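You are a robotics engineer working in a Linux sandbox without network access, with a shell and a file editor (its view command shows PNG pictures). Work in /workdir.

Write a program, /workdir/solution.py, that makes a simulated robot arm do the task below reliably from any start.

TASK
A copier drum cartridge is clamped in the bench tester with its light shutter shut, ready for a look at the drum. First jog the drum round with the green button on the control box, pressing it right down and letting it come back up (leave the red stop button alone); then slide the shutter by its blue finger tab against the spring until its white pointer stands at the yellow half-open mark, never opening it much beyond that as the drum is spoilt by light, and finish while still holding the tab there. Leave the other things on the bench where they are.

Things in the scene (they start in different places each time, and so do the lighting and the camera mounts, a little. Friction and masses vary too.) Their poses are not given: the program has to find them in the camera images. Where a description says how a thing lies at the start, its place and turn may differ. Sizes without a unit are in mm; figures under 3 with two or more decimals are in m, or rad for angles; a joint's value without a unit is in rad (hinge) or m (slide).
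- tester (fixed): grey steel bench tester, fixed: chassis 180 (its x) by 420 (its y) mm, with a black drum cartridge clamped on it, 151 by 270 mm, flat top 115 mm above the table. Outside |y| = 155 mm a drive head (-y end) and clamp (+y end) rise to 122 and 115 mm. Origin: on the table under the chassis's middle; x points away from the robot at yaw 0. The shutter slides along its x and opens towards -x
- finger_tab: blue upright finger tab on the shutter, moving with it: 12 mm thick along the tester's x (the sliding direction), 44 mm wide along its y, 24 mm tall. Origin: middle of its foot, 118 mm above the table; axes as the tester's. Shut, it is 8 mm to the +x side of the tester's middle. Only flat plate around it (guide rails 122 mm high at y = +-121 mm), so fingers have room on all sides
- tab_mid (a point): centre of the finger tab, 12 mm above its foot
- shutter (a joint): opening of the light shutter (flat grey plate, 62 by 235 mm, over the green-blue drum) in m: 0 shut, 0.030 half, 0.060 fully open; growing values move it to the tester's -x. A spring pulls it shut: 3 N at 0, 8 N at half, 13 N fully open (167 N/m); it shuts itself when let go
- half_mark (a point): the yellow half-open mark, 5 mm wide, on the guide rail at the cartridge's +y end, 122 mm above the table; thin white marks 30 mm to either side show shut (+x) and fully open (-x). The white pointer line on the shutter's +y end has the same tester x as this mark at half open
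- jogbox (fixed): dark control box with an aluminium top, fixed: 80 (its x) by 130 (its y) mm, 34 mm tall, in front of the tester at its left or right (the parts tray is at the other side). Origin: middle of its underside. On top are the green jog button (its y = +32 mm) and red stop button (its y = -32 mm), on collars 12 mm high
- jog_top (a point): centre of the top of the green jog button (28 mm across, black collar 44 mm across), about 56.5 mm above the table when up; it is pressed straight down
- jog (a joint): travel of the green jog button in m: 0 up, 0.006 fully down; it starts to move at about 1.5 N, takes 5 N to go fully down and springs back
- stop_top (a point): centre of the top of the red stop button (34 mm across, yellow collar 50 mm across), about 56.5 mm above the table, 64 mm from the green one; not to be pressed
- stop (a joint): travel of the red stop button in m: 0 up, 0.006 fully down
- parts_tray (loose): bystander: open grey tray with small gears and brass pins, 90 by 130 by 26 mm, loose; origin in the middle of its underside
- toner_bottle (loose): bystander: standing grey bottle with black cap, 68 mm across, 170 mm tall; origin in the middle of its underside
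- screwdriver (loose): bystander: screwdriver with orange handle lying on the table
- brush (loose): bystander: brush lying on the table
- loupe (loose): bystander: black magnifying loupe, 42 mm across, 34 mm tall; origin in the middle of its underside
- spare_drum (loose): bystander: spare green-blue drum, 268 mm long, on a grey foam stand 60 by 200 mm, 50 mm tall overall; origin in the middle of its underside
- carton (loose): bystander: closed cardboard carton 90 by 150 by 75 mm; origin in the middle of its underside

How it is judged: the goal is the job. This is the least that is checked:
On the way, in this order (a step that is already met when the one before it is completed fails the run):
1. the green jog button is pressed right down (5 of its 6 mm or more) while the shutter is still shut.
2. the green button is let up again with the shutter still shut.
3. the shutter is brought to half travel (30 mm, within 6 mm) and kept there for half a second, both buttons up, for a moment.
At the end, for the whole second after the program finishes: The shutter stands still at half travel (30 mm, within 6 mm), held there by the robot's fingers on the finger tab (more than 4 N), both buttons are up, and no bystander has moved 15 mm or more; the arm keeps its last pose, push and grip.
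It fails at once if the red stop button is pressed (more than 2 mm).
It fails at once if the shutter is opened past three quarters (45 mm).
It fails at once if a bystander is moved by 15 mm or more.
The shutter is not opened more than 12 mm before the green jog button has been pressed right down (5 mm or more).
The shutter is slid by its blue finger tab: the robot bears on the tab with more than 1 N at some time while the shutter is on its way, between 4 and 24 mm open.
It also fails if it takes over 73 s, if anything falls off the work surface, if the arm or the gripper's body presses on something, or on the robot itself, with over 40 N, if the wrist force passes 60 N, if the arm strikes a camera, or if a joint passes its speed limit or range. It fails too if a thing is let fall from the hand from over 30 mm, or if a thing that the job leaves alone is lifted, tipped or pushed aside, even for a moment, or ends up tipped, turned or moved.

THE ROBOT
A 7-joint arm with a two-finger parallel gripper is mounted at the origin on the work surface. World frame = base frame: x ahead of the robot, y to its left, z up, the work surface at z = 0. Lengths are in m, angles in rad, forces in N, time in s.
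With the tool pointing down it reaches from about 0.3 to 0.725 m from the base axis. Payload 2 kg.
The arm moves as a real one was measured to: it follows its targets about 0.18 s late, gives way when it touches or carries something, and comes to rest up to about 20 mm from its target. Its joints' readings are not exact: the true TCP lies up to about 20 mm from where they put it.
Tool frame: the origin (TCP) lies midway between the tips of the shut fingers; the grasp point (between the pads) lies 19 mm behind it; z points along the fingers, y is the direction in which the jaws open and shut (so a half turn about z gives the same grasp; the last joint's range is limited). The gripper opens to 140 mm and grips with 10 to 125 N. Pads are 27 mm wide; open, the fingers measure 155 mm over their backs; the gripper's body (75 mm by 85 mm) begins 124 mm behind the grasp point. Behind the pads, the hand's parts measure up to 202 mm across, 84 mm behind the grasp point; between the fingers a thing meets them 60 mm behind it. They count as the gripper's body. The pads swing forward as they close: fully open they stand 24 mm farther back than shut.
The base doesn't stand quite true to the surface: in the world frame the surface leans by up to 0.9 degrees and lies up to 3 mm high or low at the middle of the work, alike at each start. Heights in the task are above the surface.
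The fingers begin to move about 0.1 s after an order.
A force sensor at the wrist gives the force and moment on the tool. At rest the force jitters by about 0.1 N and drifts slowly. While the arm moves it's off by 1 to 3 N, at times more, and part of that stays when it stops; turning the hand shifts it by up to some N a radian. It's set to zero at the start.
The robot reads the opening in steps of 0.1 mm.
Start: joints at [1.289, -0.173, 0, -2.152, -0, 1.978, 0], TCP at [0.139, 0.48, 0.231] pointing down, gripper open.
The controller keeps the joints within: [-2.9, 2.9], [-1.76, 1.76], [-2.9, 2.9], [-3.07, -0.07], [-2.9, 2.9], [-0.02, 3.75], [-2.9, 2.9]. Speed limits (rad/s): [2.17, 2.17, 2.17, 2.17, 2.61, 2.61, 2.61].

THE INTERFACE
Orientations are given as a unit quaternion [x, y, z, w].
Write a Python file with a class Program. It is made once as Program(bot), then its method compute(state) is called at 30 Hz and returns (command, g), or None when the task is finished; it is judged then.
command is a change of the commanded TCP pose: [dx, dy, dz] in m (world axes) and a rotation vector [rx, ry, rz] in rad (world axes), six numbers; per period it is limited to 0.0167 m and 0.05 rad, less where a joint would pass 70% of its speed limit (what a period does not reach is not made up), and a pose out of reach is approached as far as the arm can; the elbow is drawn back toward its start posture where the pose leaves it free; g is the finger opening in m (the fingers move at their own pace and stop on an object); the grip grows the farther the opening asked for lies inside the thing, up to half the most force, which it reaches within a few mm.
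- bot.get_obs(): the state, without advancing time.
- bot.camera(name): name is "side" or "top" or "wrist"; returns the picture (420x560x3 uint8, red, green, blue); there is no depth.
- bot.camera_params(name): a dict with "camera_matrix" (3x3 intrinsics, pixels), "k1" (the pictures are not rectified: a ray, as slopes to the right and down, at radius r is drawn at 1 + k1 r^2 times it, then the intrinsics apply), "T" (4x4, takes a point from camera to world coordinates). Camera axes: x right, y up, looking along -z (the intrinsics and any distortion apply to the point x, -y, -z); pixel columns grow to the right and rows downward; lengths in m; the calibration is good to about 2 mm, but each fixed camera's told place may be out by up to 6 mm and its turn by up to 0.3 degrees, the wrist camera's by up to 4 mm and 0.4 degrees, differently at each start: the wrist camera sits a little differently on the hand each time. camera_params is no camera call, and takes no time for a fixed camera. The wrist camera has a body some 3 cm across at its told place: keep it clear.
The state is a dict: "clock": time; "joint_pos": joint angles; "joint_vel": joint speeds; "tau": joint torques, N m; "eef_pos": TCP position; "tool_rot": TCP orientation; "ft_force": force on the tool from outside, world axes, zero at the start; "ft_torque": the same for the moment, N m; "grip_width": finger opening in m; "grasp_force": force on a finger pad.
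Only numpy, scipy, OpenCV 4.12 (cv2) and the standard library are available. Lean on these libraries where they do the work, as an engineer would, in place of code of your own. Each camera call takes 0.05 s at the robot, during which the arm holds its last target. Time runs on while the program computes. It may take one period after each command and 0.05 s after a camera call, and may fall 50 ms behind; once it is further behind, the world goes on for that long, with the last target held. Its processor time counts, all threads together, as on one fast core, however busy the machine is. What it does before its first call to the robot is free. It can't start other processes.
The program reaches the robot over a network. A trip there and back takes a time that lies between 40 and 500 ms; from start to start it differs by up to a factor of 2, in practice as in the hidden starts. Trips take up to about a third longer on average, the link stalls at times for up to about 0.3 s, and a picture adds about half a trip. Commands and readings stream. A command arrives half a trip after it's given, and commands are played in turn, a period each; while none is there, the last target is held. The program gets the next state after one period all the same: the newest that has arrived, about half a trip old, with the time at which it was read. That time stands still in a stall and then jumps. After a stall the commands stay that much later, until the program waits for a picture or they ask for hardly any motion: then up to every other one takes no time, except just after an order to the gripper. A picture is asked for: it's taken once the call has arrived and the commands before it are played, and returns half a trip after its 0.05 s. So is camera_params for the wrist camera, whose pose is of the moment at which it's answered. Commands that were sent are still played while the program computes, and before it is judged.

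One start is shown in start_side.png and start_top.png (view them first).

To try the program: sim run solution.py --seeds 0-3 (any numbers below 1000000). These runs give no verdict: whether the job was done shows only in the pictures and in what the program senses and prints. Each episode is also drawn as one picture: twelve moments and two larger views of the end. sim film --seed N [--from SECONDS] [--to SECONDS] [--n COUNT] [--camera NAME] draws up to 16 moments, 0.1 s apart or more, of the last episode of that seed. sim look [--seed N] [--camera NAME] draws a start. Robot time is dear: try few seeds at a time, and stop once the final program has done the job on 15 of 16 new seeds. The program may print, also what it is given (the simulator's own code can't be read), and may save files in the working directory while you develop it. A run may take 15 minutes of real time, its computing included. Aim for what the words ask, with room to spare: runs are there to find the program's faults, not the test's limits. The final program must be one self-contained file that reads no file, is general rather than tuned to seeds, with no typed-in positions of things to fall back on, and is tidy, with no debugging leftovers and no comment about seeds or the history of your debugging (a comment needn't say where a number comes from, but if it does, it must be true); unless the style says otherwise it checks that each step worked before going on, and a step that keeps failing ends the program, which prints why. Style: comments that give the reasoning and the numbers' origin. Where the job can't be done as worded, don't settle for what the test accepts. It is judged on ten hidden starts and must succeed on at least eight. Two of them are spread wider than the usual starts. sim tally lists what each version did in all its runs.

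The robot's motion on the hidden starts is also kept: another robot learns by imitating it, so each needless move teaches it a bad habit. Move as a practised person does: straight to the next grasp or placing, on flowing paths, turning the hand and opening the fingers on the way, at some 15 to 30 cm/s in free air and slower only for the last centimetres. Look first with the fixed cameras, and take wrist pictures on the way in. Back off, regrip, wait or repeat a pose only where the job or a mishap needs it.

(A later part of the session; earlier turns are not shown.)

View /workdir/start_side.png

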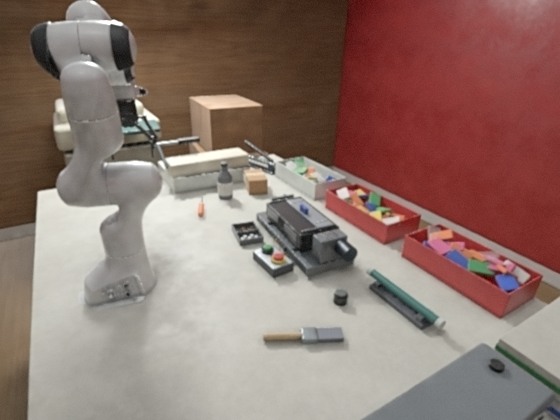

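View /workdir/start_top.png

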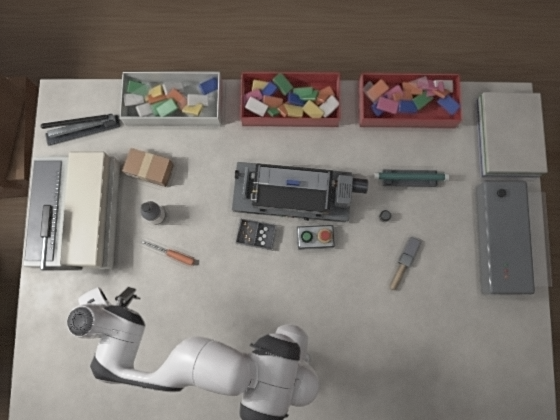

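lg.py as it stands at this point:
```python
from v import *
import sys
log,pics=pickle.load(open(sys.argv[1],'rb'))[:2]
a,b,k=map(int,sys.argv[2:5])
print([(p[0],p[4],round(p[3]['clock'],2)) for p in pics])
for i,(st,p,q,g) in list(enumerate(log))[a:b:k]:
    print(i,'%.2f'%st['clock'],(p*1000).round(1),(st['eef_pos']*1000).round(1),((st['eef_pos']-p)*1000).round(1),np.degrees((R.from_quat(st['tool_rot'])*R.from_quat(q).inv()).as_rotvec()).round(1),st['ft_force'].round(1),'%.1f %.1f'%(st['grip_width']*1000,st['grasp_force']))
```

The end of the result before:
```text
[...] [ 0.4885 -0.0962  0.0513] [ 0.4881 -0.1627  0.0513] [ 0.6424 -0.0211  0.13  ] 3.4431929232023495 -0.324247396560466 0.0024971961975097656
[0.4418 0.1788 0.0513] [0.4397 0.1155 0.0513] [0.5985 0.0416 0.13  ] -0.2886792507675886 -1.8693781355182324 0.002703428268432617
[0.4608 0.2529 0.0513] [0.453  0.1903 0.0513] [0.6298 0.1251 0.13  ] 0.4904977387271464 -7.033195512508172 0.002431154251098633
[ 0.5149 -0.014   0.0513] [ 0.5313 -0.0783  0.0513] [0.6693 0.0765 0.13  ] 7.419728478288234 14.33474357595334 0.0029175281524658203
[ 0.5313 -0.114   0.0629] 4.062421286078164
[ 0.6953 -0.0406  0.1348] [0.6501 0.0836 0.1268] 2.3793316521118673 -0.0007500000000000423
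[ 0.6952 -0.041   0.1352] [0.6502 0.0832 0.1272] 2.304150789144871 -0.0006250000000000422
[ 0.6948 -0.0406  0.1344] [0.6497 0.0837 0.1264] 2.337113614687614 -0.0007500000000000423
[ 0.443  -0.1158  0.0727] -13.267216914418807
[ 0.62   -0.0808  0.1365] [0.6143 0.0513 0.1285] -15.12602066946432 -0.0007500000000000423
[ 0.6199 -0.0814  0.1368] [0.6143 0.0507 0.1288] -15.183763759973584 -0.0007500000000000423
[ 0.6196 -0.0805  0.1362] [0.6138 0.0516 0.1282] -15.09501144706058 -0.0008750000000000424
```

```bash
cd /workdir; sed -i 's/for i,(st,p,q,g) in/for i,(st,p,q,g,*_) in/' lg.py; cat solution.py wrap.py > dev.py; sim run dev.py --seeds 0-2; python3 lg.py d/r_000.pkl 90 600 3
```

```text
seed 0: ran (20.22 s)
  peaks (forces smoothed over 0.04 s; joint_speed as a share of its limit): {'wrist_N': 11.93, 'joint_speed': 0.44}
  printed:
      0.2 find_layout [array([464.1,  55.6,  51.3]), array([446.9,  -6.5,  51.3]), array([641.9,  47. , 130. ]), np.float64(-356.4)] tcp [139.  480.1 229. ] F [ 0.1 -0.   0. ]
      3.8 find_button [array([478.9,  50.6,  66.8])] tcp [478.7  80.6 183.5] F [ 0.3 -0.6 -0.2]
      9.1 find_tab [array([654.4,  39.5, 139.4]), array([662.6, 171.5, 131.4]), np.float64(-369.5)] tcp [662.4  41.7 175.5] F [-0.1 -0.9  0. ]
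     13.0 read_opening [np.float64(14.0)] tcp [635.6  46.2 137.8] F [ 5.6 -3.   1.6]
     14.4 read_opening [np.float64(20.8)] tcp [629.2  48.8 137.8] F [ 6.5 -2.9  1.3]
     15.9 read_opening [np.float64(26.7)] tcp [623.4  51.1 137.9] F [ 7.5 -3.5  0.6]
     17.2 read_opening [np.float64(28.7)] tcp [621.4  51.9 137.9] F [ 8.1 -3.5  0.4]
    Drum jogged; holding the shutter 28.7 mm open.
    end 17.225
     18.4 read_opening [np.float64(28.7)] tcp [621.4  51.9 137.9] F [ 8.  -3.4  0.4]
    d/r_001.pkl grip 0.04002 64.1839400678873
seed 1: ran (19.29 s)
  peaks (forces smoothed over 0.04 s; joint_speed as a share of its limit): {'wrist_N': 11.31, 'joint_speed': 0.32}
  printed:
      0.2 find_layout [array([478.5,  30.4,  51.3]), array([505.1, -27.9,  51.3]), array([593.9, 173.9, 130. ]), np.float64(429.9)] tcp [139.  480.1 229. ] F [-0.   0.1  0. ]
      3.8 find_button [array([496.3,  12.2,  69. ])] tcp [465.1  64.  184.1] F [-0.3  0.6 -0.3]
      9.4 find_tab [array([614. , 153.7, 137.4]), array([526.5, 252.7, 129.4]), np.float64(416.6)] tcp [618.5 158.5 176.2] F [-0.3  0.1 -0. ]
     13.3 read_opening [np.float64(14.0)] tcp [595.2 149.8 135.2] F [4.6 3.4 1.3]
     14.8 read_opening [np.float64(20.4)] tcp [588.8 147.  135.2] F [6.1 3.5 0.6]
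     16.2 read_opening [np.float64(27.7)] tcp [582.6 144.3 135.2] F [6.8 3.8 0.1]
    Drum jogged; holding the shutter 27.7 mm open.
    end 16.2417
     17.4 read_opening [np.float64(27.7)] tcp [582.6 144.3 135.2] F [ 6.9  3.8 -0. ]
    d/r_000.pkl grip 0.040296 64.73827199752122
seed 2: ran (20.95 s)
  peaks (forces smoothed over 0.04 s; joint_speed as a share of its limit): {'wrist_N': 13.03, 'joint_speed': 0.43}
  printed:
      0.2 find_layout [array([ 525.9, -101.1,   51.3]), array([ 522.1, -165.3,   51.3]), array([687.9, -28. , 130. ]), np.float64(70.9)] tcp [139.  480.1 229. ] F [-0.1 -0.1 -0.1]
      4.3 find_button [array([ 533.9, -111.4,   64.5])] tcp [525.5 -66.6 183.4] F [ 0.4 -0.1  0.2]
      9.6 find_tab [array([696.1, -39.8, 135.4]), array([650.9,  84.5, 127.4]), np.float64(41.2)] tcp [703.1 -34.4 176.2] F [-0.3 -0.7  0.1]
     13.4 read_opening [np.float64(14.0)] tcp [678.3 -40.6 133.9] F [ 5.6 -0.3  1. ]
     15.0 read_opening [np.float64(20.7)] tcp [671.4 -40.9 133.9] F [ 7.  -0.1  0.6]
     16.5 read_opening [np.float64(26.9)] tcp [665.  -41.2 133.9] F [ 7.9 -0.1  0.4]
     17.8 read_opening [np.float64(29.1)] tcp [662.9 -41.3 133.9] F [ 8.3 -0.3 -0.1]
    Drum jogged; holding the shutter 29.1 mm open.
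    end 17.775
     18.9 read_opening [np.float64(29.1)] tcp [662.9 -41.3 133.9] F [ 8.2 -0.2  0. ]
    d/r_002.pkl grip 0.040296 64.8139360116329
seed 0 drawn, picture: /workdir/pics/film_13_0.png
seed 1 drawn, picture: /workdir/pics/film_13_1.png
seed 2 drawn, picture: /workdir/pics/film_13_2.png
3 run
[('find_layout', 1, 0.17), ('find_button', 85, 3.84), ('find_tab', 239, 9.42), ('read_opening', 341, 13.28), ('read_opening', 373, 14.75), ('read_opening', 405, 16.24), ('read_opening', 440, 17.39)]
90 4.01 [478.3  61.  184.9] [465.2  63.6 184.3] [-13.1   2.6  -0.6] [-0.6  0.4 -0.6] [-0.4  0.5 -0.4] 0.0 0.0
93 4.09 [483.6  51.3 181. ] [465.2  63.4 184.3] [-18.3  12.1   3.3] [-0.6  0.4 -0.6] [-0.3  0.5 -0.4] 0.0 0.0
96 4.22 [489.7  39.2 174.3] [465.3  63.3 184.3] [-24.4  24.1  10. ] [-0.6  0.4 -0.7] [-0.3  0.3 -0.3] 0.0 0.0
99 4.32 [495.   28.4 164.3] [465.3  63.5 184.4] [-29.7  35.1  20.1] [-0.5  0.4 -0.6] [-0.3  0.4 -0.4] 0.0 0.0
102 4.42 [498.7  21.1 151. ] [466.   63.  184.7] [-32.7  42.   33.8] [-0.5  0.4 -0.6] [-0.5  0.6  0. ] 0.0 0.0
105 4.51 [500.5  17.7 135.7] [467.9  60.2 184.5] [-32.6  42.5  48.8] [-0.4  0.3 -0.5] [-0.5  1.1  0.4] 0.0 0.0
108 4.62 [501.6  16.3 119.7] [472.6  52.  182. ] [-29.   35.7  62.3] [-0.3  0.2 -0.5] [-0.2  0.7  0.9] 0.0 0.0
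111 4.70 [502.3  16.  103.8] [477.3  43.  177.9] [-25.1  27.   74. ] [-0.3  0.1 -0.5] [ 0.4 -0.6 -0.1] 0.0 0.0
114 4.80 [502.9  15.9  90.3] [483.   31.6 169.7] [-19.9  15.7  79.5] [-0.2  0.  -0.5] [-0.2 -0.3  1. ] 0.0 0.0
117 4.90 [503.2  15.8  82. ] [488.5  22.1 158.8] [-14.7   6.3  76.9] [-0.3  0.1 -0.6] [-0.4 -0.3  0.4] 0.0 0.0
120 5.02 [503.1  15.6  76.7] [494.3  15.4 143.2] [-8.8 -0.2 66.5] [-0.3  0.1 -0.7] [-0.1 -1.1  1.5] 0.0 0.0
123 5.11 [502.6  15.7  72.3] [497.4  13.3 128.7] [-5.2 -2.4 56.3] [-0.4  0.2 -0.7] [ 0.3 -0.1  0.4] 0.0 0.0
126 5.21 [502.   15.6  68.7] [498.9  13.1 111.9] [-3.1 -2.6 43.2] [-0.5  0.3 -0.7] [ 0.3  0.3 -0.3] 0.0 0.0
129 5.32 [501.5  15.5  64.7] [499.2  13.5  95.3] [-2.3 -2.  30.5] [-0.7  0.5 -0.6] [-0.7  0.1 -0.2] 0.0 0.0
132 5.40 [501.3  15.3  60.6] [499.1  13.7  85.5] [-2.2 -1.6 24.9] [-0.8  0.7 -0.6] [-0.4 -0.4 -1.1] 0.0 0.0
135 5.50 [501.1  15.1  56.4] [499.1  13.5  77.8] [-2.  -1.6 21.3] [-0.8  0.8 -0.6] [-0.2 -0.2 -0.5] 0.0 0.0
138 5.61 [501.1  15.1  52.9] [499.2  13.2  73. ] [-1.9 -1.9 20.1] [-0.9  0.9 -0.6] [-0.4  0.4 -0.3] 0.0 0.0
141 5.70 [501.1  15.1  51.7] [499.1  13.1  70.4] [-2.  -2.1 18.8] [-0.8  0.8 -0.6] [-0.4 -0.  -0.3] 0.0 0.0
144 5.82 [501.1  15.1  51.1] [498.7  13.   67.3] [-2.4 -2.1 16.2] [-0.8  0.7 -0.6] [-0.4 -0.  -0.1] 0.0 0.0
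147 5.91 [501.1  15.1  50.3] [498.3  12.9  64.3] [-2.8 -2.2 14. ] [-0.7  0.7 -0.6] [-0.7  0.6 -0.1] 0.0 0.0
150 6.02 [501.1  15.1  49.5] [498.1  12.9  60.5] [-3.  -2.2 10.9] [-0.7  0.6 -0.6] [-0.8  0.3  2. ] 0.0 1.2
153 6.10 [501.1  15.1  48.7] [498.1  12.9  58.6] [-3.  -2.2  9.9] [-0.7  0.6 -0.6] [-1.   0.2  3.3] 0.0 1.7
156 6.22 [501.1  15.1  47.9] [498.1  12.9  57.9] [-3.  -2.2 10. ] [-0.7  0.7 -0.6] [-1.4 -0.   3.8] 0.0 1.8
159 6.28 [501.1  15.1  47.1] [498.1  12.9  57.9] [-3.  -2.2 10.7] [-0.7  0.7 -0.6] [-1.5  0.1  3.7] 0.0 1.9
162 6.41 [501.1  15.1  46.3] [498.1  12.9  57.7] [-3.  -2.2 11.4] [-0.6  0.7 -0.6] [-1.6 -0.   4. ] 0.0 1.9
165 6.51 [501.1  15.1  45.5] [498.1  12.9  57.5] [-3.  -2.2 12. ] [-0.6  0.6 -0.6] [-1.3 -0.2  4. ] 0.0 2.0
168 6.60 [501.1  15.1  44.7] [498.1  12.9  57.2] [-3.  -2.2 12.4] [-0.6  0.6 -0.6] [-1.3 -0.   4.1] 0.0 2.1
171 6.70 [501.1  15.1  43.9] [498.1  12.9  56.7] [-3.  -2.2 12.8] [-0.6  0.6 -0.6] [-1.6 -0.4  4.6] 0.0 2.2
174 6.82 [501.1  15.1  43.1] [498.1  12.9  56.2] [-3.  -2.2 13. ] [-0.6  0.6 -0.6] [-1.4 -0.1  4.6] 0.0 2.3
177 6.90 [501.1  15.1  42.3] [498.1  12.9  55.9] [-3.  -2.2 13.6] [-0.5  0.6 -0.6] [-2.2 -0.2  6.9] 0.0 3.3
180 7.01 [501.1  15.1  41.5] [498.1  12.9  55.9] [-3.  -2.2 14.4] [-0.5  0.6 -0.6] [-2.1 -0.3  7.8] 0.0 3.9
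183 7.12 [501.1  15.1  41.9] [498.1  12.9  55.9] [-3.  -2.2 14. ] [-0.5  0.6 -0.6] [-2.5 -0.2  8.5] 0.0 4.2
186 7.21 [501.1  15.1  46.4] [498.1  12.9  55.9] [-3.  -2.2  9.5] [-0.5  0.6 -0.7] [-2.6 -0.4  9. ] 0.0 4.4
189 7.30 [501.3  15.3  56.6] [498.1  12.9  55.8] [-3.2 -2.4 -0.8] [-0.5  0.6 -0.7] [-2.8 -0.5  9.4] 0.0 4.7
192 7.39 [501.8  16.   72.9] [498.1  12.9  55.8] [ -3.7  -3.  -17. ] [-0.4  0.6 -0.7] [-3.1 -0.6 10.1] 0.0 4.9
195 7.48 [503.3  17.8  95. ] [498.1  12.9  55.8] [ -5.2  -4.9 -39.2] [-0.4  0.6 -0.7] [-3.2 -0.5 10.6] 0.0 5.2
198 7.62 [506.8  22.2 121. ] [498.1  12.9  55.8] [ -8.7  -9.3 -65.2] [-0.4  0.6 -0.7] [-3.2 -0.5 10.8] 0.0 5.4
201 7.72 [513.7  30.8 146.4] [498.2  12.9  56. ] [-15.5 -17.9 -90.4] [-0.4  0.6 -0.7] [-2.9 -0.7  5.5] 0.0 2.7
204 7.82 [525.2  45.1 166.8] [498.6  13.   57. ] [ -26.6  -32.1 -109.7] [-0.4  0.5 -0.7] [-3.8 -0.9  4.2] -0.0 2.1
207 7.85 [540.6  64.3 179.1] [498.8  13.1  58.2] [ -41.8  -51.1 -120.9] [-0.3  0.4 -0.7] [-3.4 -1.   2.2] -0.0 1.7
210 8.01 [557.7  85.6 184.2] [503.3  16.2  76.2] [ -54.4  -69.3 -108.1] [-0.1  0.1 -0.5] [-1.3  0.3 -1. ] -0.0 0.0
213 8.10 [575.  107.1 185.2] [507.7  21.   96.8] [-67.3 -86.1 -88.5] [ 0.1  0.  -0.1] [-1.4  0.  -0.7] -0.0 0.0
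216 8.20 [590.5 126.4 184.3] [514.2  28.4 124.7] [-76.3 -97.9 -59.6] [ 0.3 -0.2  0.5] [-0.4  1.1 -1.1] 9.9 0.0
219 8.30 [602.5 141.3 183. ] [523.3  39.2 152.4] [ -79.2 -102.   -30.6] [ 0.4 -0.7  0.7] [-1.7  0.6  2.1] 34.9 0.0
222 8.43 [610.7 151.4 181.9] [537.7  58.9 178.6] [-73.  -92.5  -3.3] [ 0.4 -1.5  0.8] [-0.3 -0.7  1.9] 66.1 0.0
225 8.48 [615.1 157.  181.2] [545.1  70.5 186.4] [-70.  -86.5   5.2] [ 0.4 -1.8  0.8] [-0.2  0.2  0.7] 75.6 0.0
228 8.61 [616.4 158.5 181. ] [563.   97.8 193.2] [-53.3 -60.8  12.2] [ 0.4 -2.1  0.9] [-0.6  1.4  0.1] 76.0 0.0
231 8.70 [616.4 158.6 181. ] [576.9 117.3 191.4] [-39.6 -41.3  10.4] [ 0.5 -2.   1. ] [ 0.   0.4 -0.3] 76.0 0.0
234 8.80 [616.4 158.6 181. ] [590.8 135.1 186. ] [-25.6 -23.6   5. ] [ 0.5 -1.7  1. ] [ 0.5  0.3 -0. ] 76.0 0.0
237 8.91 [616.4 158.6 181. ] [603.1 148.5 179.6] [-13.4 -10.1  -1.4] [ 0.5 -1.4  1.1] [-0.7  0.5 -1.3] 76.0 0.0
240 9.45 [615.6 158.2 181.2] [618.6 158.5 176.4] [ 2.9  0.3 -4.8] [ 0.5 -1.   1. ] [-0.3  0.2  0. ] 76.0 0.0
243 9.53 [615.  157.1 178.2] [618.6 158.5 176.5] [ 3.6  1.4 -1.7] [ 0.5 -1.   1.1] [-0.2 -0.1 -0. ] 76.0 0.0
246 9.63 [614.9 155.6 168.7] [618.6 158.5 176.4] [3.7 2.9 7.7] [ 0.5 -1.   1.2] [-0.2  0.2 -0.1] 76.0 0.0
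249 9.75 [614.5 154.5 156.1] [618.6 158.5 176.4] [ 4.1  4.  20.3] [ 0.5 -1.   1.3] [-0.2  0.2  0.2] 76.0 0.0
252 9.85 [613.8 153.9 147. ] [618.5 158.5 176.4] [ 4.7  4.5 29.4] [ 0.5 -1.   1.5] [-0.4  0.1  0.2] 76.0 0.0
255 9.95 [613.2 153.5 142. ] [618.5 158.5 176.4] [ 5.3  4.9 34.4] [ 0.4 -1.   1.6] [-0.4  0.   0.1] 76.0 0.0
258 10.05 [612.7 153.2 137.9] [618.2 158.4 175.2] [ 5.5  5.2 37.3] [ 0.4 -0.9  1.7] [0.5 0.2 1.4] 76.0 0.0
261 10.14 [612.6 153.  135.1] [616.  157.7 170.3] [ 3.5  4.8 35.1] [ 0.3 -0.4  1.7] [ 0.8 -0.4  1.7] 76.0 0.0
264 10.23 [613.  152.8 134.6] [612.9 156.5 161.5] [-0.1  3.8 26.9] [0.1 0.2 1.6] [-0.1 -0.1  1.4] 76.0 0.0
267 10.34 [613.7 152.6 134.3] [611.3 155.5 150. ] [-2.4  2.9 15.7] [0.  0.6 1.5] [ 0.5 -0.7 -0.2] 76.0 0.0
270 10.46 [614.2 152.6 134.3] [610.6 154.9 141.1] [-3.7  2.3  6.7] [-0.   0.8  1.3] [ 0.2  0.1 -0. ] 76.0 0.0
273 10.55 [614.4 152.6 134.3] [610.2 154.6 136.9] [-4.1  2.   2.6] [-0.   0.8  1.3] [-0.2 -0.2 -0.8] 76.0 0.0
276 10.65 [614.4 152.6 134.3] [609.9 154.3 134.6] [-4.4  1.7  0.3] [-0.   0.8  1.2] [-0.   0.  -0.5] 76.0 0.0
279 10.68 [614.4 152.6 134.3] [609.9 154.2 134.3] [-4.5  1.7  0.1] [-0.   0.8  1.2] [-0.3 -0.2 -0.3] 76.0 0.0
282 10.84 [614.4 152.6 134.3] [610.2 153.9 134.3] [-4.2  1.3  0. ] [-0.   0.8  1.1] [-0.1  0.1  0.1] 76.0 0.0
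285 10.95 [614.4 152.6 134.3] [610.4 153.7 134.3] [-4.   1.2  0. ] [-0.   0.8  1.1] [0.2 0.2 0. ] 68.0 0.0
288 11.06 [614.3 152.5 134.3] [609.7 156.3 134.8] [-4.6  3.8  0.5] [0.3 0.9 1. ] [-8.5 -2.6 16.6] 42.0 34.8
291 11.14 [612.7 151.8 134.3] [609.5 155.9 135.3] [-3.2  4.1  1. ] [0.2 0.8 1.1] [-2.4  0.8  3.8] 40.3 65.3
294 11.25 [609.3 150.3 134.3] [609.5 155.9 135.3] [0.3 5.6 1. ] [0.2 0.8 1.1] [-2.6  0.7  2.3] 40.3 65.2
297 11.34 [605.6 148.7 134.3] [609.5 155.9 135.3] [3.9 7.2 1. ] [0.2 0.8 1.1] [-2.6  0.7  2.5] 40.3 65.2
300 11.43 [602.  147.1 134.3] [609.5 155.9 135.3] [7.6 8.8 1. ] [0.2 0.8 1.1] [-2.5  0.7  2.4] 40.3 65.2
303 11.50 [598.3 145.4 134.3] [609.5 155.9 135.3] [11.2 10.5  1. ] [0.2 0.8 1.1] [-2.6  0.7  2.5] 40.3 65.2
306 11.62 [594.6 143.8 134.3] [609.5 155.9 135.2] [14.9 12.1  0.9] [0.2 0.8 1.1] [-2.5  0.7  3.2] 40.3 65.2
309 11.73 [591.  142.2 134.3] [609.3 155.9 135.2] [18.4 13.6  0.9] [0.2 0.8 1.1] [-0.5  1.1  2.8] 40.3 65.2
312 11.80 [587.3 140.6 134.3] [609.3 155.8 135.2] [22.  15.2  0.9] [0.2 0.7 1.1] [-0.   1.5  2.8] 40.3 65.2
315 11.91 [583.7 139.  134.3] [609.2 155.8 135.2] [25.6 16.8  0.9] [0.3 0.5 1.1] [1.2 2.4 2.5] 40.3 65.1
318 12.05 [580.6 137.6 134.3] [608.8 155.7 135.2] [28.2 18.   0.9] [0.4 0.  1. ] [2.8 2.8 2.2] 40.3 65.1
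321 12.15 [579.6 137.2 134.3] [607.  154.9 135.2] [27.4 17.7  0.9] [ 0.4 -0.2  1. ] [2.9 3.  1.8] 40.3 65.0
324 12.25 [579.6 137.2 134.3] [604.5 153.8 135.2] [24.9 16.6  0.9] [ 0.5 -0.3  1. ] [3.1 3.4 1.9] 40.3 65.0
327 12.33 [579.6 137.2 134.3] [602.3 152.9 135.2] [22.7 15.7  0.9] [ 0.5 -0.3  0.9] [4.  2.7 1.6] 40.3 65.0
330 12.43 [579.6 137.2 134.3] [599.7 151.7 135.2] [20.1 14.6  0.9] [ 0.5 -0.5  0.9] [4.  2.8 1.7] 40.3 64.9
333 12.54 [579.6 137.2 134.3] [597.2 150.7 135.2] [17.6 13.5  0.9] [ 0.5 -0.6  0.9] [4.1 3.3 1.4] 40.3 64.9
336 12.63 [579.6 137.2 134.3] [595.8 150.1 135.2] [16.2 12.9  0.9] [ 0.5 -0.6  0.8] [4.5 3.4 1.3] 40.3 64.9
339 12.74 [579.6 137.2 134.3] [595.2 149.8 135.2] [15.6 12.6  0.9] [ 0.6 -0.7  0.8] [4.5 3.2 1.4] 40.3 64.9
342 13.30 [579.3 137.  134.3] [595.2 149.8 135.2] [15.9 12.8  0.9] [ 0.6 -0.7  0.8] [4.6 3.5 1.4] 40.3 64.9
345 13.40 [577.  136.  134.3] [595.2 149.8 135.2] [18.2 13.8  0.9] [ 0.6 -0.7  0.8] [4.6 3.4 1.4] 40.3 64.9
348 13.49 [573.4 134.4 134.3] [595.2 149.8 135.2] [21.8 15.4  0.9] [ 0.6 -0.7  0.8] [4.7 3.4 1.3] 40.3 64.9
351 13.60 [571.  133.3 134.3] [595.2 149.8 135.2] [24.2 16.5  0.9] [ 0.6 -0.7  0.8] [4.7 3.4 1.4] 40.3 64.9
354 13.71 [570.5 133.1 134.3] [595.2 149.8 135.2] [24.7 16.7  0.9] [ 0.6 -0.7  0.8] [4.7 3.5 1.4] 40.3 64.9
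357 13.80 [570.5 133.1 134.3] [594.8 149.6 135.2] [24.3 16.5  0.9] [ 0.6 -0.8  0.8] [5.2 3.5 1.3] 40.3 64.9
360 13.88 [570.5 133.1 134.3] [593.8 149.2 135.2] [23.3 16.1  0.9] [ 0.6 -0.8  0.8] [5.5 3.7 1.3] 40.3 64.9
363 13.93 [570.5 133.1 134.3] [592.7 148.7 135.2] [22.2 15.6  0.9] [ 0.6 -0.8  0.8] [5.2 3.8 0.9] 40.3 64.9
366 14.07 [570.5 133.1 134.3] [590.1 147.6 135.2] [19.7 14.5  0.9] [ 0.6 -0.9  0.7] [5.6 3.3 0.6] 40.3 64.8
369 14.13 [570.5 133.1 134.3] [589.4 147.3 135.2] [18.9 14.1  0.9] [ 0.6 -0.9  0.7] [5.8 3.5 0.4] 40.3 64.8
372 14.28 [570.5 133.1 134.3] [588.8 147.  135.2] [18.3 13.9  0.9] [ 0.6 -1.   0.7] [6.1 3.7 0.6] 40.3 64.8
375 14.82 [569.6 132.8 134.3] [588.8 147.  135.2] [19.2 14.3  0.9] [ 0.6 -1.   0.7] [6.  3.5 0.7] 40.3 64.8
378 14.89 [566.7 131.5 134.3] [588.8 147.  135.2] [22.1 15.6  0.9] [ 0.6 -1.   0.7] [6.1 3.6 0.6] 40.3 64.8
381 14.97 [563.3 130.  134.3] [588.8 147.  135.2] [25.5 17.1  0.9] [ 0.6 -1.   0.7] [6.1 3.6 0.7] 40.3 64.8
384 15.10 [561.8 129.3 134.3] [588.8 147.  135.2] [27.  17.8  0.9] [ 0.6 -1.   0.7] [6.1 3.5 0.7] 40.3 64.8
387 15.20 [561.7 129.2 134.3] [588.8 147.  135.2] [27.1 17.8  0.9] [ 0.6 -1.   0.7] [6.2 3.7 0.7] 40.3 64.8
390 15.27 [561.7 129.2 134.3] [588.5 146.9 135.2] [26.8 17.6  0.9] [ 0.6 -1.   0.7] [6.2 4.1 0.8] 40.3 64.8
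393 15.42 [561.7 129.2 134.3] [586.3 145.9 135.2] [24.6 16.7  0.9] [ 0.6 -1.1  0.7] [6.9 3.7 0.9] 40.3 64.8
396 15.51 [561.7 129.2 134.3] [584.5 145.1 135.2] [22.8 15.9  0.9] [ 0.7 -1.2  0.7] [6.9 3.9 0.1] 40.3 64.7
399 15.59 [561.7 129.2 134.3] [583.3 144.6 135.2] [21.6 15.4  0.9] [ 0.7 -1.2  0.7] [ 6.6  3.7 -0.3] 40.3 64.7
402 15.72 [561.7 129.2 134.3] [582.6 144.3 135.2] [20.9 15.1  0.9] [ 0.7 -1.3  0.7] [ 6.9  3.7 -0.2] 40.3 64.7
405 15.81 [561.7 129.2 134.3] [582.6 144.3 135.2] [20.9 15.1  0.9] [ 0.7 -1.3  0.7] [ 6.9  3.9 -0. ] 40.3 64.7
408 16.37 [561.7 129.2 134.3] [582.6 144.3 135.2] [20.9 15.1  0.9] [ 0.7 -1.3  0.7] [ 6.8  3.8 -0. ] 40.3 64.7
411 16.44 [561.7 129.2 134.3] [582.6 144.3 135.2] [20.9 15.1  0.9] [ 0.7 -1.3  0.7] [ 6.9  3.8 -0. ] 40.3 64.7
414 16.57 [561.7 129.2 134.3] [582.6 144.3 135.2] [20.9 15.1  0.9] [ 0.7 -1.3  0.7] [ 6.7  3.8 -0. ] 40.3 64.7
417 16.67 [561.7 129.2 134.3] [582.6 144.3 135.2] [20.9 15.1  0.9] [ 0.7 -1.3  0.7] [ 6.8  3.8 -0.1] 40.3 64.7
420 16.69 [561.7 129.2 134.3] [582.6 144.3 135.2] [20.9 15.1  0.9] [ 0.7 -1.3  0.7] [6.8 3.8 0.1] 40.3 64.7
423 16.85 [561.7 129.2 134.3] [582.6 144.3 135.2] [20.9 15.1  0.9] [ 0.7 -1.3  0.7] [6.7 3.8 0. ] 40.3 64.7
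426 16.97 [561.7 129.2 134.3] [582.6 144.3 135.2] [20.9 15.1  0.9] [ 0.7 -1.3  0.7] [ 6.8  3.8 -0. ] 40.3 64.7
429 17.03 [561.7 129.2 134.3] [582.6 144.3 135.2] [20.9 15.1  0.9] [ 0.7 -1.3  0.7] [6.9 3.8 0. ] 40.3 64.7
432 17.15 [561.7 129.2 134.3] [582.6 144.3 135.2] [20.9 15.1  0.9] [ 0.7 -1.3  0.7] [ 6.9  3.8 -0. ] 40.3 64.7
435 17.24 [561.7 129.2 134.3] [582.6 144.3 135.2] [20.9 15.1  0.9] [ 0.7 -1.3  0.7] [ 6.9  3.9 -0.1] 40.3 64.7
438 17.32 [561.7 129.2 134.3] [582.6 144.3 135.2] [20.9 15.1  0.9] [ 0.7 -1.3  0.7] [ 6.7  3.9 -0.1] 40.3 64.7
```

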